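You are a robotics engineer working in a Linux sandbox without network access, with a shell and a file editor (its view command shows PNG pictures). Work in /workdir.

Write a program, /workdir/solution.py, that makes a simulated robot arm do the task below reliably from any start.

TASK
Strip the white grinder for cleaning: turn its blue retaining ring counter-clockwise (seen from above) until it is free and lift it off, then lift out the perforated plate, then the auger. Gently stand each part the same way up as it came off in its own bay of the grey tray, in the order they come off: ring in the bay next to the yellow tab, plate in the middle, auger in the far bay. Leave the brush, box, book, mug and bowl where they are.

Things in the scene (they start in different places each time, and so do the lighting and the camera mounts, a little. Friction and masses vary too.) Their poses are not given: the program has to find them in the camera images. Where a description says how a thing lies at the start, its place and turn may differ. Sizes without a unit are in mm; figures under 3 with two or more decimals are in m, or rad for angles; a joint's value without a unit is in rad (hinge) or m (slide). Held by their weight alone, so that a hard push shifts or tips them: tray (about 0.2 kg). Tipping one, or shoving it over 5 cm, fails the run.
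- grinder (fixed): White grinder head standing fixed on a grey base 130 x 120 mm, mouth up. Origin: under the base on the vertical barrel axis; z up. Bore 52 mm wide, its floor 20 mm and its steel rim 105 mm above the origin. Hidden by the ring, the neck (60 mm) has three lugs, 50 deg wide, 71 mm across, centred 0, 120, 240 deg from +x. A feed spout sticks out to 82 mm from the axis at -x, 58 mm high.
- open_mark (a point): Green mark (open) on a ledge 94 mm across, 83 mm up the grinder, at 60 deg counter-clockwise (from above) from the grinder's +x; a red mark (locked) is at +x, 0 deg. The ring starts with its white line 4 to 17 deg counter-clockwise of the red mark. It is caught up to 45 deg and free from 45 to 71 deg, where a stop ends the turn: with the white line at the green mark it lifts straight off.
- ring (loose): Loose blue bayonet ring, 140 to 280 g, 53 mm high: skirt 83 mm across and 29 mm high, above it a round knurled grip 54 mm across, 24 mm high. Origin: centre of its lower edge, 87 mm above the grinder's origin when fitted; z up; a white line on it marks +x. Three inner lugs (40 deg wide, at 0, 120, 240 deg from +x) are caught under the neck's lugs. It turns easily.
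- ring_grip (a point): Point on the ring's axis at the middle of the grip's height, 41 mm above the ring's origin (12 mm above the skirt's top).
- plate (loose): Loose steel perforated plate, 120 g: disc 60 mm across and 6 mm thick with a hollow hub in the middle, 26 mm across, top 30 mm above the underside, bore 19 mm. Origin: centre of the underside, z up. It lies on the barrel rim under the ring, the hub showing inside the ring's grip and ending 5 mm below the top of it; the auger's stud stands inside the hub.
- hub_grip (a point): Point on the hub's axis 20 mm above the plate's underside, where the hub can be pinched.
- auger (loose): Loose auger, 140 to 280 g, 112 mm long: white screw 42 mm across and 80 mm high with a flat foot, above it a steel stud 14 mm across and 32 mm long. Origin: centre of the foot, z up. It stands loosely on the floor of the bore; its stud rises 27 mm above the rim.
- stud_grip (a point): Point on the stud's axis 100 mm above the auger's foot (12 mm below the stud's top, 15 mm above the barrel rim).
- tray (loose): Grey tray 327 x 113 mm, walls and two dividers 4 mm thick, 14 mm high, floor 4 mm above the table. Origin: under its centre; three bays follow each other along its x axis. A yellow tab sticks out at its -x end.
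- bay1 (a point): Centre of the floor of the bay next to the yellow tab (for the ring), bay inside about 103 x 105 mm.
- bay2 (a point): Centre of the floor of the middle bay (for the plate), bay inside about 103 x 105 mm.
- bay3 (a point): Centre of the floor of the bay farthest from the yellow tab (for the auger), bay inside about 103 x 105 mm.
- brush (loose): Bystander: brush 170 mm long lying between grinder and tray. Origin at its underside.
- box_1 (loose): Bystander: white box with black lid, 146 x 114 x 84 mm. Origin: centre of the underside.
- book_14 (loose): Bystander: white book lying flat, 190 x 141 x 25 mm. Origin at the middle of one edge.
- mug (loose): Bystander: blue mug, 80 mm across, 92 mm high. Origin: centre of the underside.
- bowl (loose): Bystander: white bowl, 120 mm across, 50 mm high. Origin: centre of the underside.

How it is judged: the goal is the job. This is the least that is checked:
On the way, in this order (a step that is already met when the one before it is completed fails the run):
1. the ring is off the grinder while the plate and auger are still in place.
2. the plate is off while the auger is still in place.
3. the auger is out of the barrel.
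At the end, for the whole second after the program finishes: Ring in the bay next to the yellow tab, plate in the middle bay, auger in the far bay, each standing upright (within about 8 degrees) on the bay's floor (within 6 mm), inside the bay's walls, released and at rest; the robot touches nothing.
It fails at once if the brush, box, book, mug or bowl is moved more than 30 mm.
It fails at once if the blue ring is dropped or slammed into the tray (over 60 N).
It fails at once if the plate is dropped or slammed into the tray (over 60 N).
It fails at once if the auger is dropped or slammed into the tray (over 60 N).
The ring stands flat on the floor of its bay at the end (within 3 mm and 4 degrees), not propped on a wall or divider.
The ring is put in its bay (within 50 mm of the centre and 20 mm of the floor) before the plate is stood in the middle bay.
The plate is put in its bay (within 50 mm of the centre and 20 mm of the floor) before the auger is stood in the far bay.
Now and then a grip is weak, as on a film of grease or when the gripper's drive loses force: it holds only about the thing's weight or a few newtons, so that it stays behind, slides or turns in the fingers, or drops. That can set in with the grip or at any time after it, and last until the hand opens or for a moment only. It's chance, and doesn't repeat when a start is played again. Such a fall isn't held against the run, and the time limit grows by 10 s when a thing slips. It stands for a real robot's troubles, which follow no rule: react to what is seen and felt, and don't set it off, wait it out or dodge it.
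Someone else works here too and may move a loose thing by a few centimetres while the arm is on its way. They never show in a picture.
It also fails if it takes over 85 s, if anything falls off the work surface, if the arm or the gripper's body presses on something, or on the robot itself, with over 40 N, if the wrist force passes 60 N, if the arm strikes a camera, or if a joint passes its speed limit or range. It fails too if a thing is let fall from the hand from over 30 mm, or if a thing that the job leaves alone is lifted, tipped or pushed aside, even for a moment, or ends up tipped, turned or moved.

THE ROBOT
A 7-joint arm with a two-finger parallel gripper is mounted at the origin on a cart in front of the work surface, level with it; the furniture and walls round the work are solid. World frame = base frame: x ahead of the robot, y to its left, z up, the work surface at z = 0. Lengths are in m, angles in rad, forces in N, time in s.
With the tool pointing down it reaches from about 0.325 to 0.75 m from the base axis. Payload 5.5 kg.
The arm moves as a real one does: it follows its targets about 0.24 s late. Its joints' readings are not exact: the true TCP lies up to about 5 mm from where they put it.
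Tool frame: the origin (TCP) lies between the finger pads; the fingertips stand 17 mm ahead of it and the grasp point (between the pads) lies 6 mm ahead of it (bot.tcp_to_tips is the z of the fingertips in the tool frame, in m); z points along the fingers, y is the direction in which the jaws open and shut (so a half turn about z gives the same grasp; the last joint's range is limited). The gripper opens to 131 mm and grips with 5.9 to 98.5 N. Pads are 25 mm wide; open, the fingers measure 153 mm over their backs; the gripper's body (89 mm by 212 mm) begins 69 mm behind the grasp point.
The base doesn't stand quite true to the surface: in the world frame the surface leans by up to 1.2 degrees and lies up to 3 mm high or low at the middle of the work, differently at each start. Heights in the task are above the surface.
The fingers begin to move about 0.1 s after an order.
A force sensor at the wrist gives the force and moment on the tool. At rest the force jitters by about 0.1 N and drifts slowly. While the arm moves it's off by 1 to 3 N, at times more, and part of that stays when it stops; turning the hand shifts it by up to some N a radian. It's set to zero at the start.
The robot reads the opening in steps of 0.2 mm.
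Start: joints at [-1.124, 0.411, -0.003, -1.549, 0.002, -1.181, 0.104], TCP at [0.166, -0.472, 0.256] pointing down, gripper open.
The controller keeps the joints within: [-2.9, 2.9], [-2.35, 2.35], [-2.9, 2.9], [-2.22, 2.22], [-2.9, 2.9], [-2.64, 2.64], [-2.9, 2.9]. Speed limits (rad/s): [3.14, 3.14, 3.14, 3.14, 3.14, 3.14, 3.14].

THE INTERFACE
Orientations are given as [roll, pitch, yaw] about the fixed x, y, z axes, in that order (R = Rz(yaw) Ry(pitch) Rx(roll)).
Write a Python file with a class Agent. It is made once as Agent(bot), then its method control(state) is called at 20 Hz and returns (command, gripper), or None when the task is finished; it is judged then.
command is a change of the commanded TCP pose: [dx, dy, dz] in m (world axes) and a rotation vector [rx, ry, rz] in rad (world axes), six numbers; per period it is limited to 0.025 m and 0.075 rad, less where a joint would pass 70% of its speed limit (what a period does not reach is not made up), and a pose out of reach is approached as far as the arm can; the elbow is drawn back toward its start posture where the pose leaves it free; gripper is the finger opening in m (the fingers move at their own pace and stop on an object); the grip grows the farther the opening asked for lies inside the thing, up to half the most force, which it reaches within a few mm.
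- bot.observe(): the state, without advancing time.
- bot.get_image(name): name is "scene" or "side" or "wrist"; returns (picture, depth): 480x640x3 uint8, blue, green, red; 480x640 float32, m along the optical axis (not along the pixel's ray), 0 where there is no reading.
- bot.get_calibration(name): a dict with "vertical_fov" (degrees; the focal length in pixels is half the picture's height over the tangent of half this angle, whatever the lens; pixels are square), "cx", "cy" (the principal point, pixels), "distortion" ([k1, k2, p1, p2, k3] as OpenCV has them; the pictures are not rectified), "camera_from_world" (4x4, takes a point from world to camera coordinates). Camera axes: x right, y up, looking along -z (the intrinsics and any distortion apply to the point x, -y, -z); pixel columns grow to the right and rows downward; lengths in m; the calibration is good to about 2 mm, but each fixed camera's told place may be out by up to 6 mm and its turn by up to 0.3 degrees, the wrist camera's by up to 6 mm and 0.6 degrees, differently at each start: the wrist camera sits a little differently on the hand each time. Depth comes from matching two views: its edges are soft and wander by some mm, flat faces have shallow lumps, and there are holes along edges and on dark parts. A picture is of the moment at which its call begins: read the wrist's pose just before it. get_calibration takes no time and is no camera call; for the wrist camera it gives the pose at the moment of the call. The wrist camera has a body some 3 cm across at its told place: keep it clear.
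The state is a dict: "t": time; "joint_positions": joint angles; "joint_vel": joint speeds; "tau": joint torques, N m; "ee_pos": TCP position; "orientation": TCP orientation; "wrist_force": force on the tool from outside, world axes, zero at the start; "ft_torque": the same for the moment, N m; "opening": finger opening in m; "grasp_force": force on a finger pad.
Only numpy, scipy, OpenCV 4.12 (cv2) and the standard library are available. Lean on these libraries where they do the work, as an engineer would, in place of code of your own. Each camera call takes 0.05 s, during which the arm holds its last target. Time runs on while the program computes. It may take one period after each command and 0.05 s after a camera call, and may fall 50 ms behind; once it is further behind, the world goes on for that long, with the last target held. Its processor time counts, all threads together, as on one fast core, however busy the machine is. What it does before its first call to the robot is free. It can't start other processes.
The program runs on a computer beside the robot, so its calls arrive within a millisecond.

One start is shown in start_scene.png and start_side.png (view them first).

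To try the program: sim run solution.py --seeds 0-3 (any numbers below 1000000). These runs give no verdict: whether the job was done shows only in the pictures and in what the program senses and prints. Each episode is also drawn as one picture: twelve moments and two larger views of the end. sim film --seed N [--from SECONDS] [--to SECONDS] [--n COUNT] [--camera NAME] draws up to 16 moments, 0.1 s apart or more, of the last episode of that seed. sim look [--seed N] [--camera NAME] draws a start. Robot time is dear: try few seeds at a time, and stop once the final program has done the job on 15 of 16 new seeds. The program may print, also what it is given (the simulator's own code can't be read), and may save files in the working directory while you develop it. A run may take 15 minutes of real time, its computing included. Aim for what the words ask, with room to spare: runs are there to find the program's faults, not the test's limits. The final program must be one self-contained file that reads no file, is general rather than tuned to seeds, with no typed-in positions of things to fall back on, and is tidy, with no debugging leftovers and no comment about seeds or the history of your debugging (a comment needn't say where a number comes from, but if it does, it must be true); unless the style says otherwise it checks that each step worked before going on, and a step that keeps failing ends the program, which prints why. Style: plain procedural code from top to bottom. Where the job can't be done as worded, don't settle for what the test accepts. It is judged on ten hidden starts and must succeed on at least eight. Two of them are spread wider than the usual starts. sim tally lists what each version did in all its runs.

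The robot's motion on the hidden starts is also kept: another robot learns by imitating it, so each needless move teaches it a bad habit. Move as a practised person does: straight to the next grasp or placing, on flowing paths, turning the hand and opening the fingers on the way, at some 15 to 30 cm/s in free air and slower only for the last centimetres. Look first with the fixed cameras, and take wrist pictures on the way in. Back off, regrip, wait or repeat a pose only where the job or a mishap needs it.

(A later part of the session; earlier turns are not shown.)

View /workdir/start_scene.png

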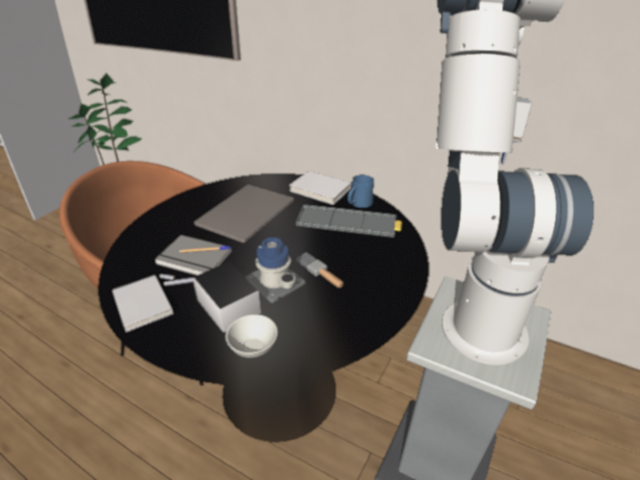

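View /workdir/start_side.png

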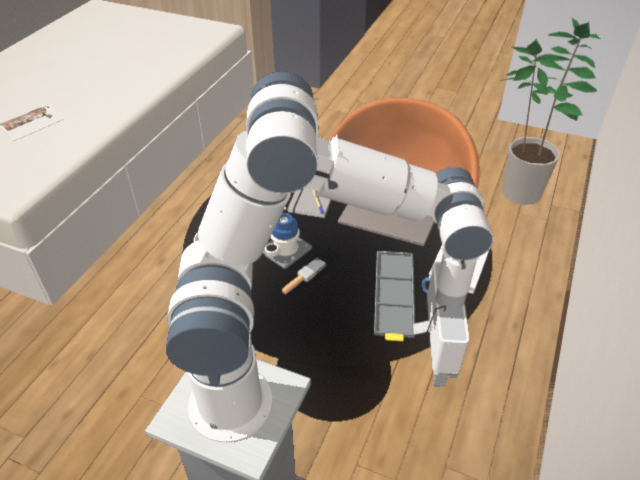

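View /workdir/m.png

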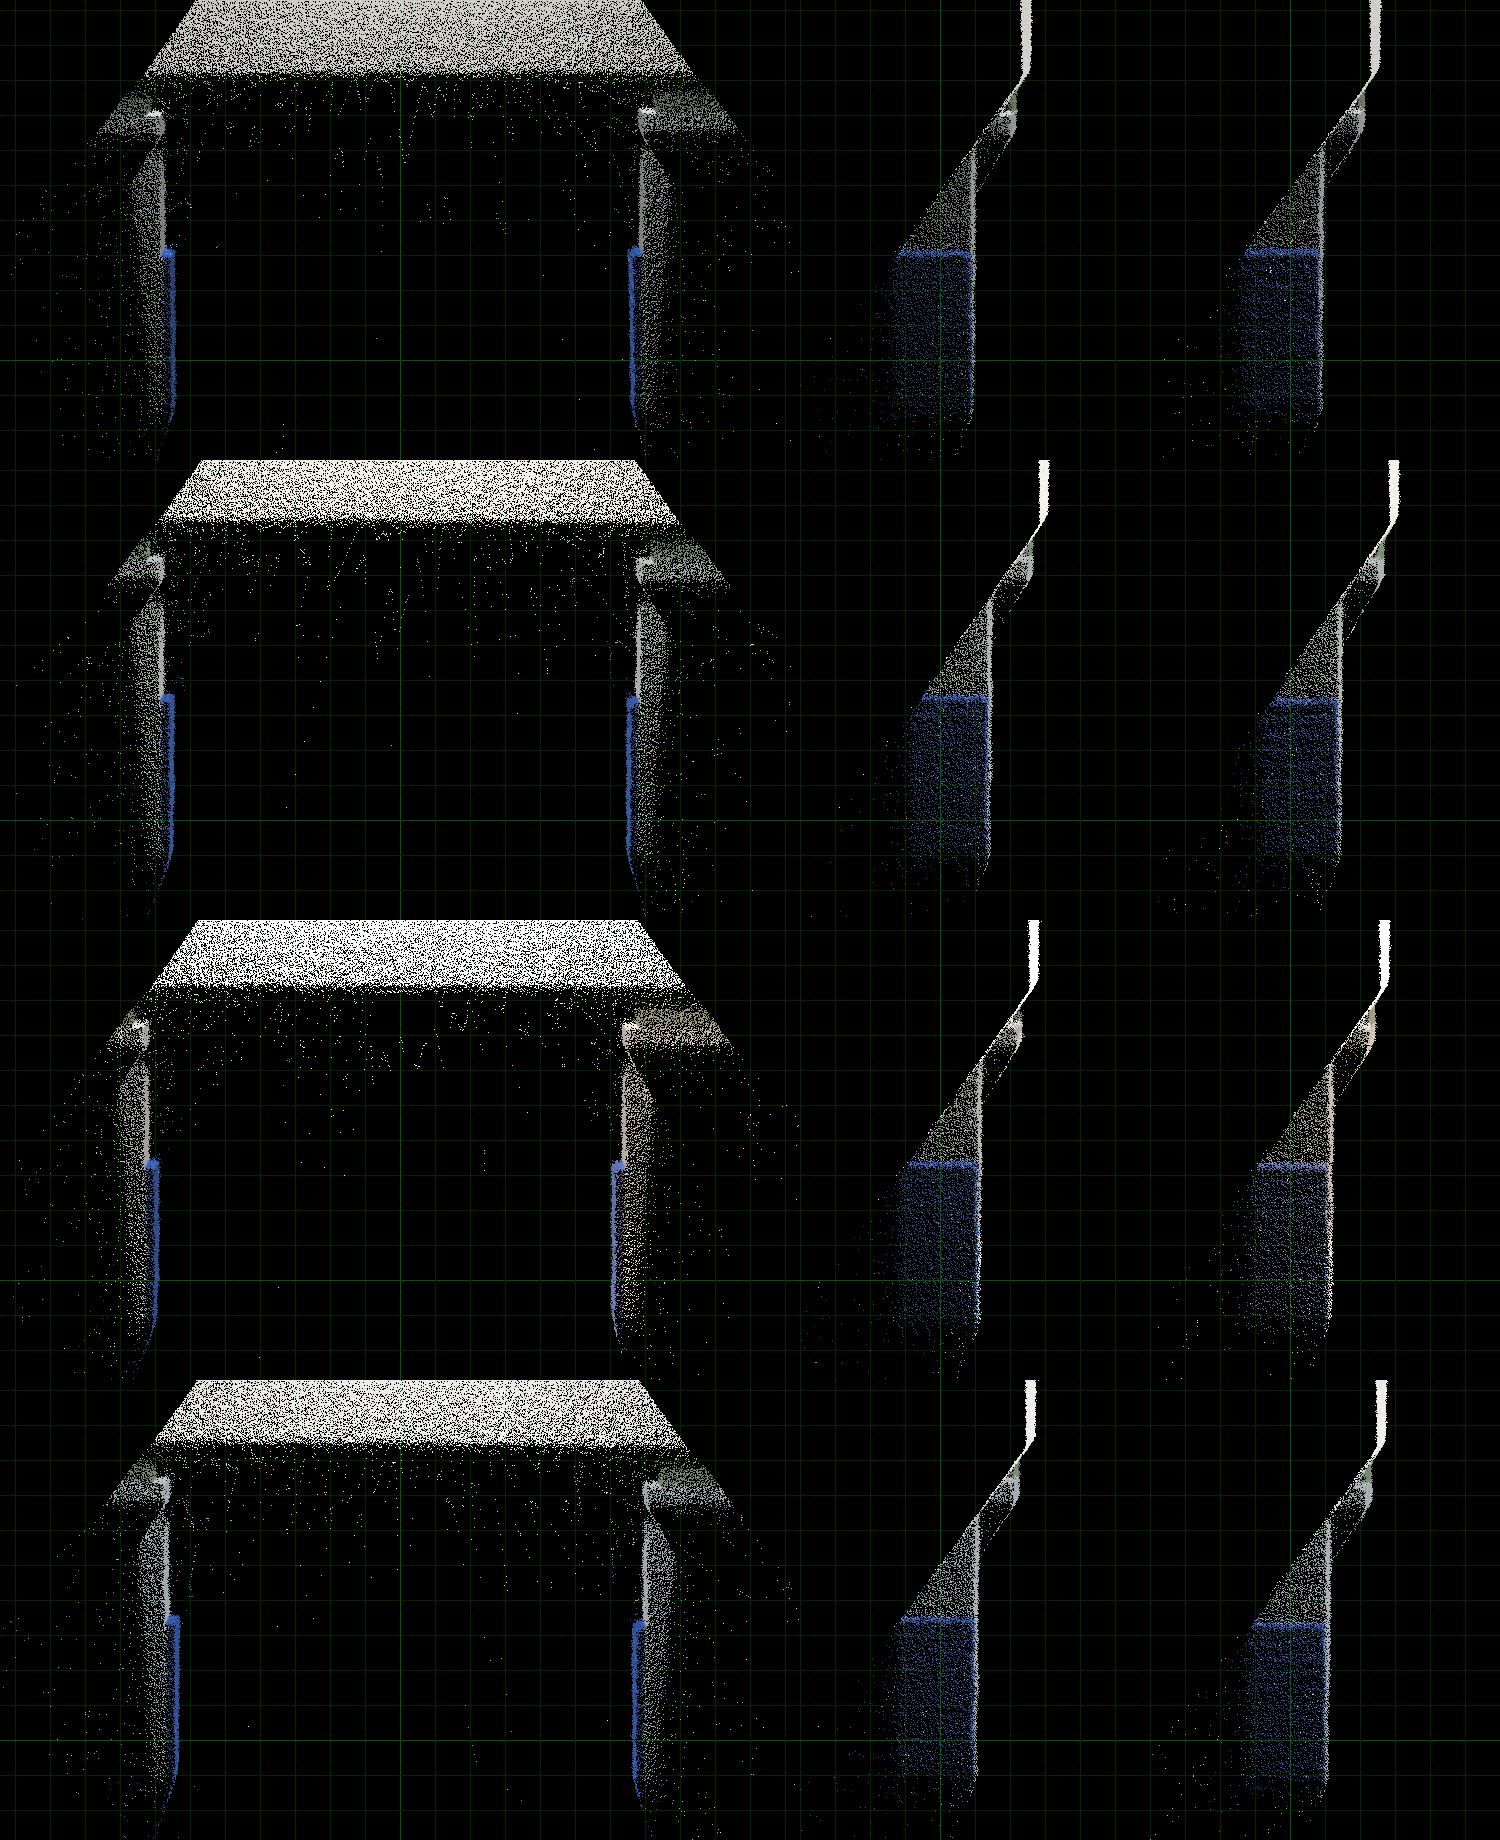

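```bash
cd /workdir; cat > lag.py <<'E'
from u import *
from scipy.optimize import least_squares
for f in ('e_6177','e_6268'):
    log,pics=pickle.load(open(f'data/{f}.pkl','rb'))
    t=np.array([s['t'] for s,c,g in log]); C=np.array([c[:3] for s,c,g in log]); M=np.array([s['ee_pos'] for s,c,g in log])
    tt=np.arange(0,t[-1]+.01,.005)
    from scipy.signal import lfilter
    def model(p):
        U=C[np.clip(np.searchsorted(t,tt+1e-6)-1,0,None)]-C[0]
        for tau in p[1:3]:
            a=np.exp(-.005/abs(tau)); U=lfilter([1-a],[1,-a],U,axis=0)
        return np.stack([np.interp(t-p[0],tt,U[:,i]) for i in range(3)],1)+C[0]+p[3:]
    r=least_squares(lambda p:(model(p)-M).ravel(),[.1,.05,.08,0,0,0],x_scale=[.01]*3+[.001]*3)
    print(r.x.round(4),r.fun.reshape(-1,3).std(0),abs(r.fun).max(), M[0]+r.x[3:])
E
python3 lag.py
cat > p1.py <<'E'
from u import *
import glob
def cal(st,c,im,dep):
    R=Rot.from_euler('xyz',st['orientation']).as_matrix()
    Q=(cloud(c,dep)-st['ee_pos'])@R
    q=Q[(dep>0)&(dep<.25)]; q=q[(q[:,2]>-.052)&(q[:,2]<.005)&(abs(q[:,0])<.025)]
    out=[]
    for s in (-1,1):
        f=q[abs(s*q[:,1]-st['opening']/2)<.02]
        side=np.percentile(f[:,0],90)
        pad=f[(f[:,2]>-.022)&(f[:,0]<side-.004)&(f[:,0]>side-.018)]
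        y=np.median(pad[:,1])
        sd=f[(s*(f[:,1]-y)>.005)&(s*(f[:,1]-y)<.009)&(f[:,2]>-.035)]
        x=np.median(sd[:,0])
        p=f[(s*(f[:,1]-y)<.0015)&(s*(f[:,1]-y)>-.002)&(f[:,0]<x-.002)&(f[:,0]>x-.012)]
        z=np.percentile(p[:,2],5)
        out.append((x,y,z))
    return np.array(out),Q
for f in sorted(glob.glob('data/s*.pkl')):
    d=pickle.load(open(f,'rb')); o,Q=cal(d['st'],*d['wrist']); print((o*1000).round(1).tolist())
    c,im,dep=d['wrist']; st=d['st']
    R=Rot.from_euler('xyz',st['orientation']).as_matrix()
    # tip from colour: draw projected tip for pad length 50
    T=c['camera_from_world']; cr=[]
    for s,(x,y,z) in zip((-1,1),o):
        pts=np.array([[x,y,z],[x,y,z+.05],[x-.025,y,z+.05],[x-.025,y,z]])@R.T+st['ee_pos']
        pc=(pts@T[:3,:3].T+T[:3,3])*[1,-1,-1]
        uv=cv2.projectPoints(pc,np.zeros(3),np.zeros(3),K_of(c),c['distortion'])[0][:,0]
        big=cv2.resize(np.clip(im*1.8,0,255).astype(np.uint8),None,fx=4,fy=4,interpolation=cv2.INTER_CUBIC)
        cv2.polylines(big,[((uv+.5)*4).astype(np.int32)],True,(0,0,255),1)
        m=(uv.mean(0)*4).astype(int); cr.append(big[m[1]-240:m[1]+240,m[0]-170:m[0]+170])
    globals().setdefault('rows',[]).append(np.hstack(cr))
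cv2.imwrite('m.png',np.vstack([np.hstack(rows[0:2]),np.hstack(rows[4:6])]))
for f in ('e_6177','e_6268'):
    log,pics=pickle.load(open(f'data/{f}.pkl','rb'))
    for p in pics[1:8]:
        print(f,(cal(*p[1:])[0].mean(0)*1000).round(1))
E
python3 p1.py
```

View /workdir/m.png

```text
[ 0.131  -0.0233  0.1096  0.0008 -0.003   0.0024] [0.00098625 0.0010101  0.00158925] 0.003704805027969993 [ 0.16655451 -0.4711572   0.25549237]
[ 0.1339  0.0165  0.1187  0.0011 -0.0032  0.0024] [0.00108228 0.00111548 0.00176252] 0.004005967205868155 [ 0.16668813 -0.47147316  0.25559938]
[[9.4, -64.8, -30.7], [8.9, 66.2, -30.9]]
[[14.2, -65.2, -34.9], [14.3, 65.3, -34.1]]
[[11.2, -69.6, -33.3], [11.7, 61.0, -32.8]]
[[10.3, -63.8, -34.5], [10.8, 67.0, -32.6]]
[[13.5, -63.6, -36.6], [13.9, 66.9, -35.6]]
[[14.3, -65.3, -27.8], [15.5, 65.3, -27.1]]
[[18.2, -64.2, -29.6], [17.7, 66.7, -29.1]]
[[12.8, -67.4, -33.0], [13.8, 63.7, -32.8]]
e_6177 [ 18.    1.2 -29.2]
e_6177 [ 17.9   1.2 -29.3]
e_6177 [ 18.    1.2 -29.1]
e_6177 [ 17.9   1.2 -29.1]
e_6177 [ 18.    1.2 -29.3]
e_6177 [ 17.9   1.3 -29.3]
e_6177 [ 18.    1.1 -29.2]
e_6268 [ 13.7   1.6 -36.2]
e_6268 [ 13.7   1.6 -36.2]
e_6268 [ 13.7   1.6 -36.2]
e_6268 [ 13.7   1.5 -36.1]
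e_6268 [ 13.7   1.6 -36.1]
e_6268 [ 13.7   1.6 -36.1]
e_6268 [ 13.6   1.5 -36.1]
```

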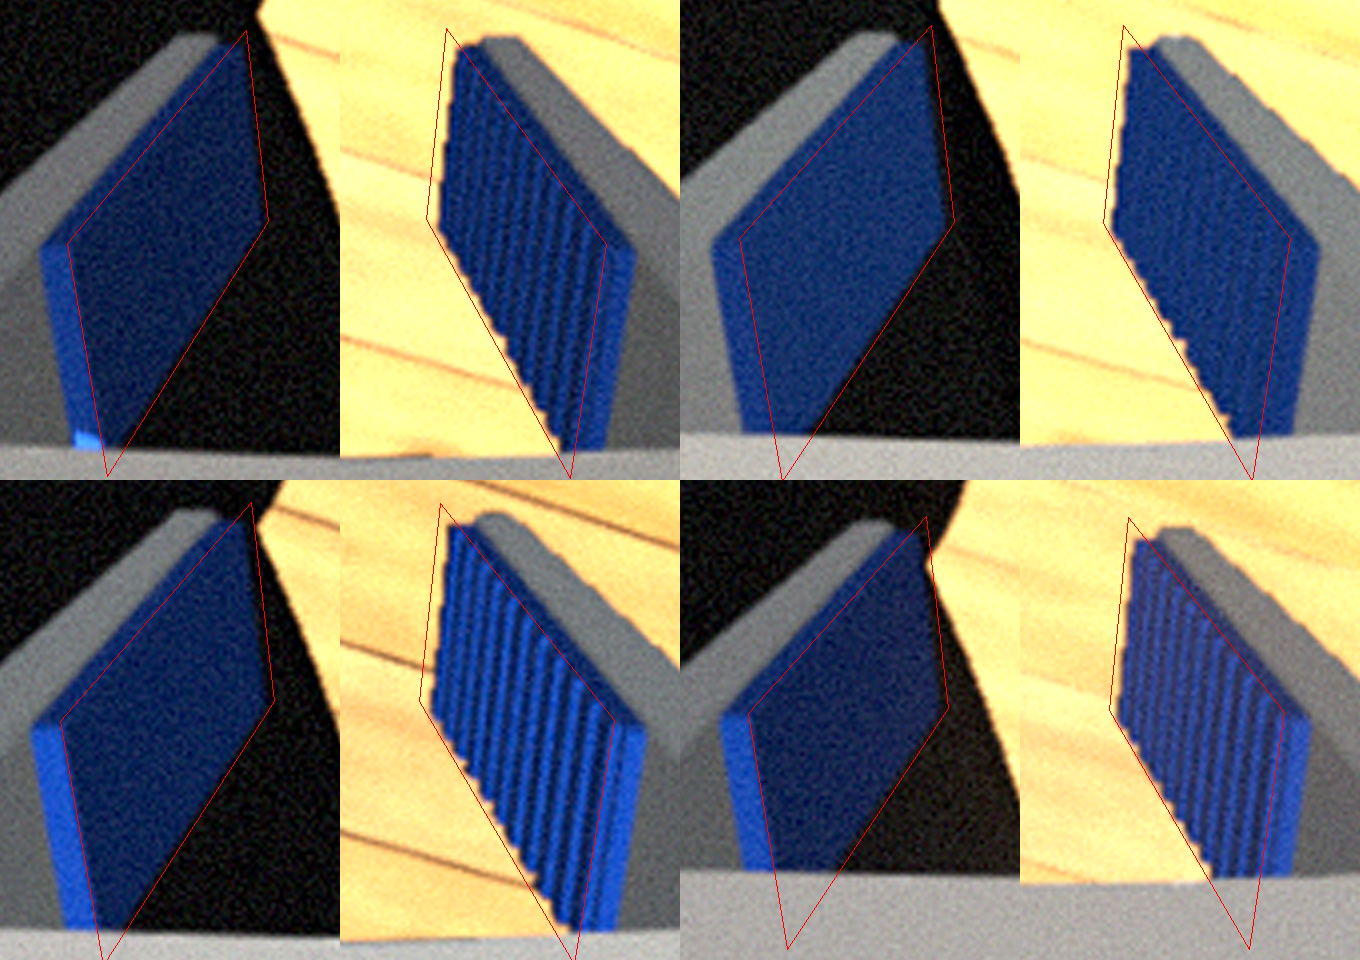

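```bash
cd /workdir; cat > a_head.py <<'E'
"""Strip the grinder: unlock and lift the ring, then the plate, then the auger, each into its bay.

The work is done in the table frame: the base frame levelled to the measured work surface.
A pose is [x, y, z, roll, pitch, yaw] of the TCP, with zero angles for the tool pointing down.
The steps are generators that yield one robot command per control period.
"""
from types import SimpleNamespace as Record

import cv2
import numpy as np
from scipy.ndimage import uniform_filter1d
from scipy.spatial.transform import Rotation

# The parts: width and length of the stub that is gripped, overall height and radius, height of
# the underside in the grinder, and the height that the underside must pass to be clear of it.
RING = Record(name="ring", bay=0, width=0.054, bore=0.038, stub=0.024, height=0.053, radius=0.0415,
              seat=0.087, clear=0.135)
PLATE = Record(name="plate", bay=1, width=0.026, bore=0.019, stub=0.024, height=0.030, radius=0.030,
               seat=0.105, clear=0.132)
AUGER = Record(name="auger", bay=2, width=0.014, bore=0.0, stub=0.027, height=0.112, radius=0.021,
               seat=0.020, clear=0.105)

TRAY_LENGTH, TRAY_WIDTH, TRAY_WALL, TRAY_FLOOR, TRAY_RIM = 0.327, 0.113, 0.004, 0.004, 0.014
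BAY_PITCH = (TRAY_LENGTH - TRAY_WALL) / 3
LEDGE_HEIGHT, SKIRT_TOP = 0.083, 0.116
OPEN_ANGLE = np.radians(60)

# The hand, in the tool frame.
TIPS, PAD_TOP, PAD_HALF_WIDTH = 0.017, -0.0315, 0.0125
FLIP = np.diag([1.0, -1.0, -1.0])

E
cat > b_see.py <<'E'

# ---------------------------------------------------------------- geometry

def wrap(angle):
    return (angle + np.pi) % (2 * np.pi) - np.pi


def heading(angle):
    return np.array([np.cos(angle), np.sin(angle)])


def tool_axes(pose):
    return Rotation.from_euler("xyz", pose[3:]).as_matrix() @ FLIP


def read_pose(robot, state):
    axes = robot.level @ Rotation.from_euler("xyz", state["orientation"]).as_matrix()
    position = robot.level @ state["ee_pos"] - [0, 0, robot.table_height]
    return np.r_[position, Rotation.from_matrix(axes @ FLIP).as_euler("xyz")]


def fit_plane(points):
    """Coefficients of z = a x + b y + c for the bulk of the points."""
    basis = np.c_[points[:, :2], np.ones(len(points))]
    plane = np.array([0.0, 0.0, np.median(points[:, 2])])
    for band in (0.012, 0.006, 0.004, 0.003):
        near = abs(basis @ plane - points[:, 2]) < band
        plane = np.linalg.lstsq(basis[near], points[near, 2], rcond=None)[0]
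    return plane


# ---------------------------------------------------------------- pictures

def take_picture(robot, name):
    """A picture with a table-frame point for every pixel (NaN where there is no depth)."""
    state = robot.bot.observe()
    calibration = robot.bot.get_calibration(name)
    image, depth = robot.bot.get_image(name)
    rows, columns = depth.shape
    focal = rows / 2 / np.tan(np.radians(calibration["vertical_fov"]) / 2)
    lens = np.array([[focal, 0, calibration["cx"]], [0, focal, calibration["cy"]], [0, 0, 1]])
    distortion = np.asarray(calibration["distortion"], float)
    if name not in robot.rays:
        x, y = cv2.initInverseRectificationMap(lens, distortion, None, np.eye(3), (columns, rows),
                                               cv2.CV_32FC1)
        robot.rays[name] = np.dstack([x, y, np.ones_like(x)])

    pose = read_pose(robot, state)
    camera = np.linalg.inv(calibration["camera_from_world"])
    axes = robot.level @ camera[:3, :3] @ FLIP
    eye = robot.level @ camera[:3, 3] - [0, 0, robot.table_height]
    if name == "wrist":
        eye -= tool_axes(pose) @ robot.mount_error
    depth = np.where(depth > 0, depth, np.float32(np.nan))
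    points = cv2.transform(robot.rays[name] * depth[..., None], np.c_[axes, eye])
    return Record(name=name, image=image, points=points, lens=lens, distortion=distortion, axes=axes,
                  eye=eye, pose=pose, opening=state["opening"])


def sample(view, x, y, z):
    """Colour and measured point along the rays through the table-frame points x, y, z."""
    local = (np.dstack(np.broadcast_arrays(x, y, z)) - view.eye) @ view.axes
    flat = local[..., :2] / np.maximum(local[..., 2:], 0.01)
    square = (flat ** 2).sum(-1, keepdims=True)
    k1, k2, _, _, k3 = view.distortion
    flat *= np.where(square < 1.5, 1 + square * (k1 + square * (k2 + square * k3)), 1)
    pixels = (flat * view.lens[0, 0] + view.lens[:2, 2]).astype(np.float32)
    colour = cv2.remap(view.image, pixels, None, cv2.INTER_LINEAR)
    points = cv2.remap(view.points, pixels, None, cv2.INTER_NEAREST, borderValue=(np.nan,) * 3)
    return colour, points


def grid(half_x, half_y, cell):
    nx, ny = round(half_x / cell), round(half_y / cell)
    return np.meshgrid(np.arange(-nx, nx + 1) * cell, np.arange(-ny, ny + 1) * cell)


def in_tool_frame(view, points):
    return (points - view.pose[:3]) @ tool_axes(view.pose)


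def is_hand(view, points):
    """Which of the points lie on the fingers or the gripper's body."""
    _, y, z = np.moveaxis(in_tool_frame(view, points), -1, 0)
    outward = abs(y) - view.opening / 2
    return (z < PAD_TOP) | ((z < TIPS + 0.006) & (outward > -0.002) & (outward < 0.016))


def is_blue(colour):
    blue, _, red = np.moveaxis(colour.astype(int), -1, 0)
    return (blue > 40) & (red < 0.6 * blue)


# ---------------------------------------------------------------- finding things

def level_table(robot, view):
    """Set the table frame from the dark surface in a scene picture."""
    points = view.points[::3, ::3].reshape(-1, 3)
    brightness = view.image[::3, ::3].max(-1).ravel()
    near = (abs(points[:, 2]) < 0.025) & (points[:, 0] > 0.2) & (np.hypot(*points[:, :2].T) < 0.9)
    a, b, c = fit_plane(points[near & (brightness <= np.percentile(brightness[near], 60))])
    robot.level = Rotation.align_vectors([[0, 0, 1]], [[-a, -b, 1]])[0].as_matrix()
    robot.table_height = c
    view.points = cv2.transform(view.points, np.c_[robot.level, [0, 0, -c]])
    view.axes, view.eye = robot.level @ view.axes, robot.level @ view.eye - [0, 0, c]


def measure_mount_error(view):
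    """How far the open fingers appear from their known place in a wrist picture."""
    points = in_tool_frame(view, view.points[view.points[..., 2] > view.pose[2] - TIPS])
    points = points[(points[:, 2] > -0.052) & (points[:, 2] < 0.005) & (abs(points[:, 0]) < 0.025)]
    corners = []
    for side in (-1, 1):
        x, y, z = (points[abs(side * points[:, 1] - view.opening / 2) < 0.02] * [1, side, 1]).T
        edge = np.percentile(x, 90)
        face = np.median(y[(z > -0.022) & (x < edge - 0.004) & (x > edge - 0.018)])
        flank = np.median(x[(y > face + 0.005) & (y < face + 0.009) & (z > -0.035)])
        pad = (y < face + 0.0015) & (y > face - 0.002) & (x < flank - 0.002) & (x > flank - 0.012)
        corners.append([flank, side * face, np.percentile(z[pad], 5)])
    return np.mean(corners, axis=0) - [PAD_HALF_WIDTH, 0, PAD_TOP]


def find_grinder(views):
    """Rough place and turn of the grinder from the fixed cameras, or None."""
    points = np.vstack([view.points.reshape(-1, 3) for view in views])
    colour = np.vstack([view.image.reshape(-1, 3) for view in views])
    reach = np.hypot(points[:, 0], points[:, 1])
    near = (points[:, 2] > 0.03) & (points[:, 2] < 0.15) & (reach > 0.25) & (reach < 0.85)
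    points, colour = points[near], colour[near]
    ring = points[is_blue(colour) & (points[:, 2] > SKIRT_TOP - 0.006)]
    if len(ring) < 30:
        return None
    ring = ring[np.hypot(*(ring[:, :2] - np.median(ring[:, :2], axis=0)).T) < 0.06]
    centre = cv2.minEnclosingCircle(ring[ring[:, 2] > np.percentile(ring[:, 2], 95) - 0.012, :2])[0]
    offset = points[:, :2] - centre
    radius = np.hypot(*offset.T)
    spout = (radius > 0.055) & (radius < 0.088) & (abs(points[:, 2] - 0.052) < 0.012)
    ahead = -np.median(offset[spout], axis=0) if spout.sum() > 10 else centre
    return Record(xy=np.array(centre), z=0.0, yaw=np.arctan2(ahead[1], ahead[0]))


def find_top(view, part, guess, search):
    """Centre of the top face of an upright part near the guess, or None."""
    cell, half = part.width / 54 if part is RING else 0.0005, part.width / 2
    x, y = grid(half + 0.006 + search, half + 0.006 + search, cell)
    _, points = sample(view, guess[0] + x, guess[1] + y, guess[2])
    heights = points[..., 2][~is_hand(view, points) & (abs(points[..., 2] - guess[2]) < 0.015)]
    face_cells = int(np.pi / 4 * (part.width ** 2 - part.bore ** 2) / cell ** 2)
    if len(heights) < face_cells / 2:
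        return None
    top = np.sort(heights)[-face_cells // 4]

    _, points = sample(view, guess[0] + x, guess[1] + y, top)
    face = np.clip((points[..., 2] - top + 0.005) / 0.002, -1, 1)
    face[np.isnan(face)] = -1
    face[is_hand(view, points) | (points[..., 2] > top + 0.004)] = 0
    inward = half - np.hypot(*grid(half + 0.006, half + 0.006, cell))
    template = np.tanh(inward / 0.0015) * (abs(inward) < 0.006) * (inward < half - part.bore / 2)
    scores = cv2.matchTemplate(face.astype(np.float32), template.astype(np.float32), cv2.TM_CCORR)
    _, score, _, (column, row) = cv2.minMaxLoc(cv2.GaussianBlur(scores, None, 1))
    if score < 0.55 * abs(template).sum():
        return None
    shift = (np.array([column, row]) - len(scores) // 2) * cell
    return np.r_[guess[:2] + shift, top]


def find_ring_angles(view, grinder):
    """Bearings of the ring's white line and of the open mark; None for one that doesn't show."""
    angles = np.radians(np.arange(360))

    def band(inner, outer, height):
        radii = np.linspace(inner, outer, 5)[:, None]
        colour, points = sample(view, grinder.xy[0] + radii * np.cos(angles),
                                grinder.xy[1] + radii * np.sin(angles), grinder.z + height)
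        shown = (abs(points[..., 2] - grinder.z - height) < 0.008) & ~is_hand(view, points)
        return np.moveaxis(colour.astype(float), -1, 0), shown

    def bearing(mask, least):
        share = mask.mean(0)
        smooth = uniform_filter1d(share, 7, mode="wrap")
        if smooth.max() < least:
            return None
        near = abs(wrap(angles - angles[smooth.argmax()])) < 0.15
        return np.angle(np.sum(share[near] * np.exp(1j * angles[near])))

    (blue, green, red), shown = band(0.033, 0.039, SKIRT_TOP)
    line = bearing(shown & (red > 0.75 * blue) & (red > 70), 0.4)
    (blue, green, red), shown = band(0.043, 0.047, LEDGE_HEIGHT)
    mark = bearing((green > 1.3 * red) & (green > 1.3 * blue) & (green > 50), 0.25)
    if mark is None:
        locked = bearing((red > 1.8 * green) & (red > 1.8 * blue) & (red > 60), 0.25)
        mark = None if locked is None else locked + OPEN_ANGLE
    return line, mark


def tray_template(cell):
    """Weights for the maps of tray_maps: the light floor, the raised walls and the yellow tab."""
    x, y = grid(TRAY_LENGTH / 2 + 0.024, TRAY_WIDTH / 2 + 0.012, cell)
    inward = np.minimum(TRAY_LENGTH / 2 - abs(x), TRAY_WIDTH / 2 - abs(y))
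    tab = (x < -TRAY_LENGTH / 2) & (abs(y) < 0.024)
    light = np.tanh(inward / 0.003) * np.where(inward > 0.012, 0.15, inward > -0.012) * ~tab
    to_wall = np.minimum(abs(inward - TRAY_WALL / 2),
                         np.where(inward > 0, abs(abs(x) - BAY_PITCH / 2), 1))
    walls = 2 * np.exp(-(to_wall / 0.003) ** 2) - 0.3 * (inward > 0)
    return np.dstack([light, walls, 3 * tab]).astype(np.float32)


def tray_maps(view, centre, half, cell):
    """Maps from above of what is light, ridged and yellow near the table; zero where hidden."""
    x, y = grid(half, half, cell)
    colour, points = sample(view, centre[0] + x, centre[1] + y, TRAY_RIM - 0.003)
    blue, green, red = np.moveaxis(colour.astype(np.float32), -1, 0)
    low = abs(points[..., 2]) < 0.03
    if low.sum() < 300:
        return None, None
    dark = low & (green <= np.percentile(green[low], 25))
    plane = fit_plane(points[dark][::3])
    height = points[..., 2] - points[..., :2] @ plane[:2] - plane[2]
    black = np.percentile(green[dark], 90)
    hole = np.isnan(height) & (green < black + 10) & (colour.max(-1) > 0)
    shown = (abs(height - 0.005) < 0.014) | hole
    light = np.clip((green - black - 35) / 20, -1, 1) * shown
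    height = np.where(shown & (light > -1), np.nan_to_num(height), TRAY_FLOOR).astype(np.float32)
    kernel = np.ones((2 * round(0.007 / cell) + 1,) * 2, np.uint8)
    ridge = cv2.morphologyEx(np.maximum(height, TRAY_FLOOR), cv2.MORPH_TOPHAT, kernel)
    yellow = shown & (green > 0.8 * red) & (blue < 0.65 * green) & (green > 80)
    return np.dstack([light, np.clip(ridge / 0.004 - 0.4, 0, 1), yellow]).astype(np.float32), plane


def match_tray(maps, centre, cell, xy, yaws, search):
    """Best (score, place, turn) of the tray within the search distance of xy, over the turns."""
    template = tray_template(cell)
    margin = round(search / cell)
    size = np.array(template.shape[1::-1]) + 2 * margin
    found = []
    for yaw in yaws:
        turn = np.c_[heading(yaw), heading(yaw + np.pi / 2)]
        corner = (xy - centre) / cell + len(maps) // 2 - turn @ (size // 2)
        aligned = cv2.warpAffine(maps, np.c_[turn, corner], tuple(size),
                                 flags=cv2.INTER_LINEAR | cv2.WARP_INVERSE_MAP)
        _, score, _, spot = cv2.minMaxLoc(cv2.matchTemplate(aligned, template, cv2.TM_CCORR))
        found.append((score / abs(template).sum(), xy + turn @ (np.array(spot) - margin) * cell, yaw))
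    return max(found, key=lambda match: match[0])


def find_tray(view, guess):
    """The tray in one picture, near the guess or anywhere in reach if there is none; or None."""
    if guess is None:
        centre, half, search, yaws = np.array([0.5, 0.0]), 0.5, 0.3, np.arange(0, 360, 8)
    else:
        centre, half, search, yaws = guess.xy, 0.24, 0.07, np.degrees(guess.yaw) + np.arange(-20, 21, 4)
    fine = 0.002 if guess else 0.003
    maps, plane = tray_maps(view, centre, half, fine)
    if maps is None:
        return None
    coarse = cv2.pyrDown(maps)
    _, xy, yaw = match_tray(coarse, centre, 2 * fine, centre, np.radians(yaws), search)
    turns = yaw + np.linspace(-0.6, 0.6, 7) * np.radians(yaws[1] - yaws[0])
    score, xy, yaw = match_tray(maps, centre, fine, xy, turns, 0.012)
    return Record(xy=xy, yaw=wrap(yaw), plane=plane, score=score)

E
cat > t1.py <<'E'
import pickle,glob,time
exec(open('a_head.py').read()+open('b_see.py').read())
cv2.setNumThreads(1)
class Fake:
    def load(s,st,c,im,dep): s.st,s.c,s.im,s.dep=st,c,im,dep
    def observe(s): return s.st
    def get_calibration(s,n): return s.c
    def get_image(s,n): return s.im,s.dep
def mk(): return Record(bot=Fake(),level=np.eye(3),table_height=0.,rays={},mount_error=np.zeros(3))
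def pic(r,n,*a): r.bot.load(*a); return take_picture(r,n)
def T(f,*a):
    t=time.process_time(); o=f(*a); print(f'[{f.__name__} {1000*(time.process_time()-t):.0f}ms]',end=' '); return o
def proj(v,P):
    l=(np.atleast_2d(P)-v.eye)@v.axes
    return cv2.projectPoints(l,np.zeros(3),np.zeros(3),v.lens,v.distortion)[0][:,0]
def drawtray(v,t,im):
    a,b=heading(t.yaw),heading(t.yaw+np.pi/2)
    for k in range(3):
        P=[np.r_[t.xy+a*((k-1+i/2)*BAY_PITCH)+b*j*.0545,.014+np.r_[t.xy,1]@t.plane] for i,j in((-1,-1),(1,-1),(1,1),(-1,1))]
        cv2.polylines(im,[(proj(v,P)*16).astype(np.int32)],True,(0,0,255) if k else (255,0,255),1,cv2.LINE_AA,4)
if __name__=='__main__':
    np.set_printoptions(precision=4,suppress=True)
    out=[]
    for f in sorted(glob.glob('data/s*.pkl')):
        d=pickle.load(open(f,'rb')); r=mk()
        v=T(pic,r,'scene',d['st'],*d['scene']); T(level_table,r,v); s=pic(r,'side',d['st'],*d['side'])
        g=T(find_grinder,[v,s]); t=T(find_tray,v,None); t2=find_tray(s,None)
        w=pic(r,'wrist',d['st'],*d['wrist']); print(T(measure_mount_error,w))
        print('  ',g,t.xy,t.yaw,t.score,'|',t2.xy,t2.yaw,t2.score)
        im=v.image.copy(); drawtray(v,t,im)
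        cv2.line(im,*[tuple(p) for p in proj(v,[np.r_[g.xy,.06],np.r_[g.xy-.08*heading(g.yaw),.06]]).astype(int)],(0,255,0))
        m,_=tray_maps(v,np.array([.5,0]),.5,.003)
        out.append(np.hstack([cv2.resize(im[160:400,100:440],(475,335)),((m*[.5,1,1]+[.5,0,0])*255).astype(np.uint8)]))
    cv2.imwrite('m.png',np.vstack([np.hstack(out[i:i+2]) for i in range(0,8,2)]))
    for f in ('e_6177','e_6268'):
        log,pics=pickle.load(open(f'data/{f}.pkl','rb')); r=mk()
        v=pic(r,*pics[0]); level_table(r,v); g=find_grinder([v]); t=find_tray(v,None); print(g,t)
        r.mount_error=measure_mount_error(pic(r,*pics[1]))
        for p in pics[5:]:
            if p[0]!='wrist': continue
            w=T(pic,r,*p); top=T(find_top,w,RING,np.r_[g.xy,.14],.02); tt=T(find_tray,w,t)
            print(); print('  ',w.pose[[0,1,2,5]],top,end=' ')
            if top is not None:
                print([None if a is None else round(np.degrees(a),1) for a in find_ring_angles(w,Record(xy=top[:2],z=top[2]-.14))],end=' ')
            print(tt and (tt.xy,round(np.degrees(tt.yaw),1),round(tt.score,2),round(np.r_[tt.xy,1]@tt.plane,4)))
E
python3 t1.py
```

View /workdir/m.png

```text
[pic 82ms] [level_table 5ms] [find_grinder 22ms] [find_tray 214ms] [measure_mount_error 10ms] [-0.0033  0.0007  0.0007]
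   namespace(xy=array([0.5509, 0.1692]), z=0.0, yaw=np.float64(-0.9122858170714563)) [ 0.537  -0.0789] -0.3630284844148193 0.41925618 | [ 0.5563 -0.0661] -0.33510321638291174 0.45374465
[pic 72ms] [level_table 7ms] [find_grinder 20ms] [find_tray 244ms] [measure_mount_error 8ms] [ 0.0018  0.0001 -0.003 ]
   namespace(xy=array([ 0.4454, -0.1847]), z=0.0, yaw=np.float64(0.10418517774739938)) [0.5063 0.1418] -0.2792526803190931 0.49820554 | [0.5079 0.1258] -0.25132741228718203 0.26438662
[pic 64ms] [level_table 5ms] [find_grinder 15ms] [find_tray 235ms] [measure_mount_error 7ms] [-0.001  -0.0043 -0.0016]
   namespace(xy=array([ 0.5491, -0.1179]), z=0.0, yaw=np.float64(0.8024555204690386)) [0.4911 0.2195] -0.08377580409572793 0.47457704 | [ 0.8022 -0.1426] -1.5638150097869188 0.16302456
[pic 78ms] [level_table 5ms] [find_grinder 14ms] [find_tray 226ms] [measure_mount_error 6ms] [-0.0019  0.0016 -0.0021]
   namespace(xy=array([0.5076, 0.1698]), z=0.0, yaw=np.float64(-0.8204842697242224)) [ 0.5167 -0.2489] 0.16755160819145543 0.41433045 | [ 0.5155 -0.2398] 0.19547687622336474 0.5318925
[pic 75ms] [level_table 5ms] [find_grinder 14ms] [find_tray 232ms] [measure_mount_error 6ms] [ 0.0012  0.0016 -0.0046]
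   namespace(xy=array([0.6256, 0.1211]), z=0.0, yaw=np.float64(-0.3862339639190775)) [ 0.5637 -0.1937] -0.13962634015954656 0.39950708 | [ 0.5641 -0.1908] -0.13962634015954656 0.469215
[pic 59ms] [level_table 4ms] [find_grinder 12ms] [find_tray 201ms] [measure_mount_error 6ms] [0.0024 0.     0.004 ]
   namespace(xy=array([0.6186, 0.0631]), z=0.0, yaw=np.float64(-0.798035776136634)) [ 0.5349 -0.1068] -0.2792526803190931 0.4712345 | [ 0.5282 -0.1079] -0.25132741228718203 0.54269135
[pic 60ms] [level_table 5ms] [find_grinder 14ms] [find_tray 216ms] [measure_mount_error 7ms] [0.0055 0.0013 0.0022]
   namespace(xy=array([ 0.6211, -0.0735]), z=0.0, yaw=np.float64(-0.44502369515082146)) [0.5663 0.1051] -0.3630284844148193 0.45813164 | [0.5678 0.1052] -0.30717794835100065 0.31659693
[pic 60ms] [level_table 5ms] [find_grinder 13ms] [find_tray 204ms] [measure_mount_error 6ms] [ 0.0008 -0.0018 -0.0014]
   namespace(xy=array([ 0.5375, -0.1018]), z=0.0, yaw=np.float64(-0.5360764193176473)) [0.551  0.0833] 0.25132741228718336 0.4817533 | [0.558  0.0915] 0.25132741228718336 0.51243657
namespace(xy=array([ 0.6228, -0.0761]), z=0.0, yaw=np.float64(-0.5223061393949033)) namespace(xy=array([0.5663, 0.1051]), yaw=np.float64(-0.3630284844148193), plane=array([ 0.0007, -0.0005, -0.0002]), score=np.float32(0.45813164))
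[pic 3ms] [find_top 2ms] [find_tray 52ms] 
   [ 0.3962 -0.2627  0.2608 -0.3481] None (array([0.5581, 0.0781]), np.float64(-27.2), np.float32(0.06), np.float64(0.0007))
[pic 3ms] [find_top 5ms] [find_tray 52ms] 
   [ 0.5134 -0.1566  0.2587  0.1038] [ 0.6178 -0.0761  0.1427] [np.float64(1.6), np.float64(38.8)] (array([0.5618, 0.1047]), np.float64(-20.0), np.float32(0.39), np.float64(0.0014))
[pic 3ms] [find_top 4ms] [find_tray 58ms] 
   [ 0.5906 -0.0852  0.2563  0.4012] [ 0.6188 -0.0751  0.1429] [np.float64(-0.7), np.float64(38.0)] (array([0.5637, 0.1039]), np.float64(-20.0), np.float32(0.61), np.float64(0.0017))
[pic 3ms] [find_top 3ms] [find_tray 53ms] 
   [ 0.617  -0.0606  0.2541  0.4995] [ 0.6198 -0.0751  0.143 ] [np.float64(-1.0), np.float64(38.2)] (array([0.5637, 0.1039]), np.float64(-20.8), np.float32(0.65), np.float64(0.0017))
[pic 3ms] [find_top 3ms] [find_tray 62ms] 
   [ 0.6177 -0.0629  0.2542  0.5001] [ 0.6198 -0.0751  0.143 ] [np.float64(-0.8), np.float64(38.3)] (array([0.5637, 0.1039]), np.float64(-20.0), np.float32(0.65), np.float64(0.0017))
[pic 3ms] [find_top 4ms] [find_tray 60ms] 
   [ 0.6174 -0.0627  0.2537  0.4997] [ 0.6198 -0.0751  0.143 ] [np.float64(-1.0), np.float64(38.2)] (array([0.5637, 0.1039]), np.float64(-20.0), np.float32(0.65), np.float64(0.0018))
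[pic 3ms] [find_top 5ms] [find_tray 61ms] 
   [ 0.6204 -0.0632  0.2394  0.4985] [ 0.6198 -0.0751  0.143 ] [np.float64(-1.0), np.float64(38.5)] (array([0.5637, 0.1039]), np.float64(-20.0), np.float32(0.62), np.float64(0.0018))
[pic 3ms] [find_top 5ms] [find_tray 59ms] 
   [ 0.619  -0.0635  0.199   0.499 ] [ 0.6198 -0.0741  0.143 ] [np.float64(-2.2), np.float64(37.5)] (array([0.5637, 0.1039]), np.float64(-20.0), np.float32(0.53), np.float64(0.0019))
[pic 3ms] [find_top 4ms] [find_tray 68ms] 
   [ 0.6182 -0.0637  0.1818  0.4993] [ 0.6198 -0.0751  0.1432] [np.float64(-0.4), np.float64(39.0)] (array([0.5637, 0.1039]), np.float64(-20.0), np.float32(0.48), np.float64(0.0018))
[pic 3ms] [find_top 5ms] [find_tray 67ms] 
   [ 0.6171 -0.0637  0.1791  0.4997] [ 0.6198 -0.0741  0.1432] [np.float64(-2.1), np.float64(37.8)] (array([0.5637, 0.1039]), np.float64(-20.8), np.float32(0.47), np.float64(0.0019))
[pic 3ms] [find_top 4ms] [find_tray 49ms] 
   [ 0.6166 -0.0637  0.1784  0.4998] [ 0.6198 -0.0741  0.1431] [np.float64(-2.1), np.float64(37.8)] (array([0.5637, 0.1039]), np.float64(-20.8), np.float32(0.47), np.float64(0.0019))
[pic 3ms] [find_top 5ms] [find_tray 55ms] 
   [ 0.6171 -0.0637  0.1787  0.4995] [ 0.6198 -0.0741  0.1432] [np.float64(-2.1), np.float64(37.7)] (array([0.5637, 0.1039]), np.float64(-20.8), np.float32(0.47), np.float64(0.0019))
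[pic 3ms] [find_top 5ms] [find_tray 60ms] 
   [ 0.6179 -0.0638  0.1793  1.499 ] None (array([0.5637, 0.1039]), np.float64(-20.8), np.float32(0.31), np.float64(0.0018))
[pic 4ms] [find_top 5ms] [find_tray 64ms] 
   [ 0.6172 -0.0629  0.1816  1.4983] None (array([0.5637, 0.1039]), np.float64(-20.8), np.float32(0.32), np.float64(0.0018))
[pic 3ms] [find_top 4ms] [find_tray 56ms] 
   [ 0.5954 -0.0282  0.1785  1.4997] None (array([0.5637, 0.1039]), np.float64(-20.0), np.float32(0.44), np.float64(0.0021))
[pic 3ms] [find_top 1ms] [find_tray 54ms] 
   [0.5435 0.057  0.1839 1.5014] None (array([0.5656, 0.1032]), np.float64(-20.8), np.float32(0.66), np.float64(0.0026))
[pic 3ms] [find_top 1ms] [find_tray 58ms] 
   [0.4907 0.1398 0.1888 1.5056] None (array([0.5663, 0.1051]), np.float64(-20.8), np.float32(0.61), np.float64(0.0029))
[pic 3ms] [find_top 1ms] [find_tray 56ms] 
   [0.473  0.1643 0.1898 1.5002] None (array([0.5663, 0.1051]), np.float64(-20.0), np.float32(0.53), np.float64(0.003))
[pic 3ms] [find_top 2ms] [find_tray 60ms] 
   [0.4699 0.1651 0.1901 1.4959] None (array([0.5663, 0.1051]), np.float64(-20.0), np.float32(0.54), np.float64(0.003))
[pic 3ms] [find_top 2ms] [find_tray 59ms] 
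   [0.4694 0.1646 0.129  1.4993] None (array([0.5644, 0.1058]), np.float64(-20.8), np.float32(0.42), np.float64(0.0029))
namespace(xy=array([0.6373, 0.1244]), z=0.0, yaw=np.float64(-0.3675509039743713)) namespace(xy=array([ 0.5637, -0.1937]), yaw=np.float64(-0.13962634015954656), plane=array([ 0.0004, -0.0002, -0.0003]), score=np.float32(0.39950708))
[pic 4ms] [find_top 2ms] [find_tray 67ms] 
   [ 0.3883 -0.1777  0.2488 -0.3528] None (array([ 0.5603, -0.1892]), np.float64(-7.2), np.float32(0.4), np.float64(-0.0015))
[pic 4ms] [find_top 5ms] [find_tray 66ms] 
   [ 0.5072 -0.0234  0.2507  0.0987] [0.6303 0.1234 0.1382] [None, None] (array([ 0.5622, -0.1895]), np.float64(-7.2), np.float32(0.58), np.float64(-0.0016))
[pic 3ms] [find_top 5ms] [find_tray 61ms] 
   [0.5961 0.099  0.2487 0.3997] [0.6343 0.1244 0.1384] [np.float64(11.2), np.float64(48.8)] (array([ 0.5645, -0.1878]), np.float64(-7.2), np.float32(0.23), np.float64(-0.0013))
[pic 3ms] [find_top 4ms] [find_tray 51ms] 
   [0.6222 0.1372 0.2473 0.4989] [0.6353 0.1254 0.1385] [np.float64(9.5), np.float64(48.2)] (array([ 0.5641, -0.1776]), np.float64(-10.4), np.float32(0.12), np.float64(-0.0012))
[pic 3ms] [find_top 4ms] [find_tray 56ms] 
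   [0.6245 0.1358 0.2468 0.5001] [0.6353 0.1254 0.1386] [np.float64(9.4), np.float64(48.0)] (array([ 0.5637, -0.1796]), np.float64(-9.6), np.float32(0.13), np.float64(-0.0011))
[pic 3ms] [find_top 5ms] [find_tray 61ms] 
   [0.6243 0.136  0.2463 0.4999] [0.6353 0.1254 0.1385] [np.float64(9.3), np.float64(48.0)] (array([ 0.5649, -0.1858]), np.float64(-6.4), np.float32(0.13), np.float64(-0.0011))
[pic 4ms] [find_top 4ms] [find_tray 60ms] 
   [0.6274 0.1366 0.232  0.4985] [0.6353 0.1254 0.1385] [np.float64(9.3), np.float64(48.0)] (array([ 0.565 , -0.1838]), np.float64(-8.0), np.float32(0.12), np.float64(-0.0012))
[pic 3ms] [find_top 4ms] [find_tray 57ms] 
   [0.6264 0.1363 0.1916 0.4991] [0.6353 0.1254 0.1386] [np.float64(9.4), np.float64(48.0)] (array([ 0.5854, -0.1827]), np.float64(-7.2), np.float32(0.06), np.float64(-0.0013))
[pic 3ms] [find_top 4ms] [find_tray 55ms] 
   [0.6257 0.1362 0.1743 0.4996] [0.6353 0.1254 0.1386] [np.float64(9.4), np.float64(48.0)] (array([ 0.6317, -0.1916]), np.float64(-2.4), np.float32(0.04), np.float64(-0.0012))
[pic 3ms] [find_top 4ms] [find_tray 64ms] 
   [0.6242 0.1358 0.1713 0.5003] [0.6353 0.1254 0.1385] [np.float64(9.4), np.float64(48.0)] (array([ 0.6358, -0.1897]), np.float64(-2.4), np.float32(0.04), np.float64(-0.0012))
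[pic 4ms] [find_top 4ms] [find_tray 63ms] 
   [0.6246 0.1358 0.1711 0.5001] [0.6353 0.1254 0.1386] [np.float64(9.6), np.float64(48.0)] (array([ 0.6278, -0.1896]), np.float64(-2.4), np.float32(0.04), np.float64(-0.0013))
[pic 4ms] [find_top 5ms] [find_tray 65ms] 
   [0.6249 0.1359 0.1713 0.4999] [0.6353 0.1254 0.1386] [np.float64(9.4), np.float64(48.0)] (array([ 0.5934, -0.1837]), np.float64(-6.4), np.float32(0.04), np.float64(-0.0013))
[pic 4ms] [find_top 5ms] [find_tray 61ms] 
   [0.6255 0.1361 0.1718 1.4993] [0.6343 0.1264 0.1386] [np.float64(6.8), np.float64(45.7)] (array([ 0.5151, -0.0961]), np.float64(-21.6), np.float32(0.01), np.float64(-0.0003))
[pic 4ms] [find_top 5ms] [find_tray 63ms] 
   [0.6245 0.1346 0.1739 1.5006] [0.6343 0.1254 0.1385] [np.float64(8.3), np.float64(46.1)] (array([ 0.5242, -0.0954]), np.float64(-21.6), np.float32(0.01), np.float64(-0.0003))
[pic 4ms] [find_top 5ms] [find_tray 64ms] 
   [0.5998 0.0933 0.1716 1.508 ] [0.6333 0.1254 0.1383] [np.float64(8.7), np.float64(46.4)] (array([ 0.5435, -0.0991]), np.float64(-25.6), np.float32(0.03), np.float64(-0.0004))
[pic 3ms] [find_top 4ms] [find_tray 64ms] 
   [ 0.5449 -0.0112  0.1781  1.5093] None (array([ 0.5648, -0.1858]), np.float64(-6.4), np.float32(0.12), np.float64(-0.0004))
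[pic 3ms] [find_top 2ms] [find_tray 65ms] 
   [ 0.4818 -0.1271  0.1846  1.4998] None (array([ 0.56  , -0.1912]), np.float64(-7.2), np.float32(0.61), np.float64(-0.001))
[pic 4ms] [find_top 2ms] [find_tray 65ms] 
   [ 0.4601 -0.1626  0.1858  1.5011] None (array([ 0.5599, -0.1912]), np.float64(-7.2), np.float32(0.66), np.float64(-0.0013))
[pic 4ms] [find_top 2ms] [find_tray 66ms] 
   [ 0.4569 -0.1666  0.1861  1.4987] None (array([ 0.5599, -0.1912]), np.float64(-7.2), np.float32(0.66), np.float64(-0.0013))
[pic 4ms] [find_top 2ms] [find_tray 63ms] 
   [ 0.4573 -0.1666  0.1255  1.4997] None (array([ 0.56  , -0.1912]), np.float64(-7.2), np.float32(0.53), np.float64(-0.0013))
```

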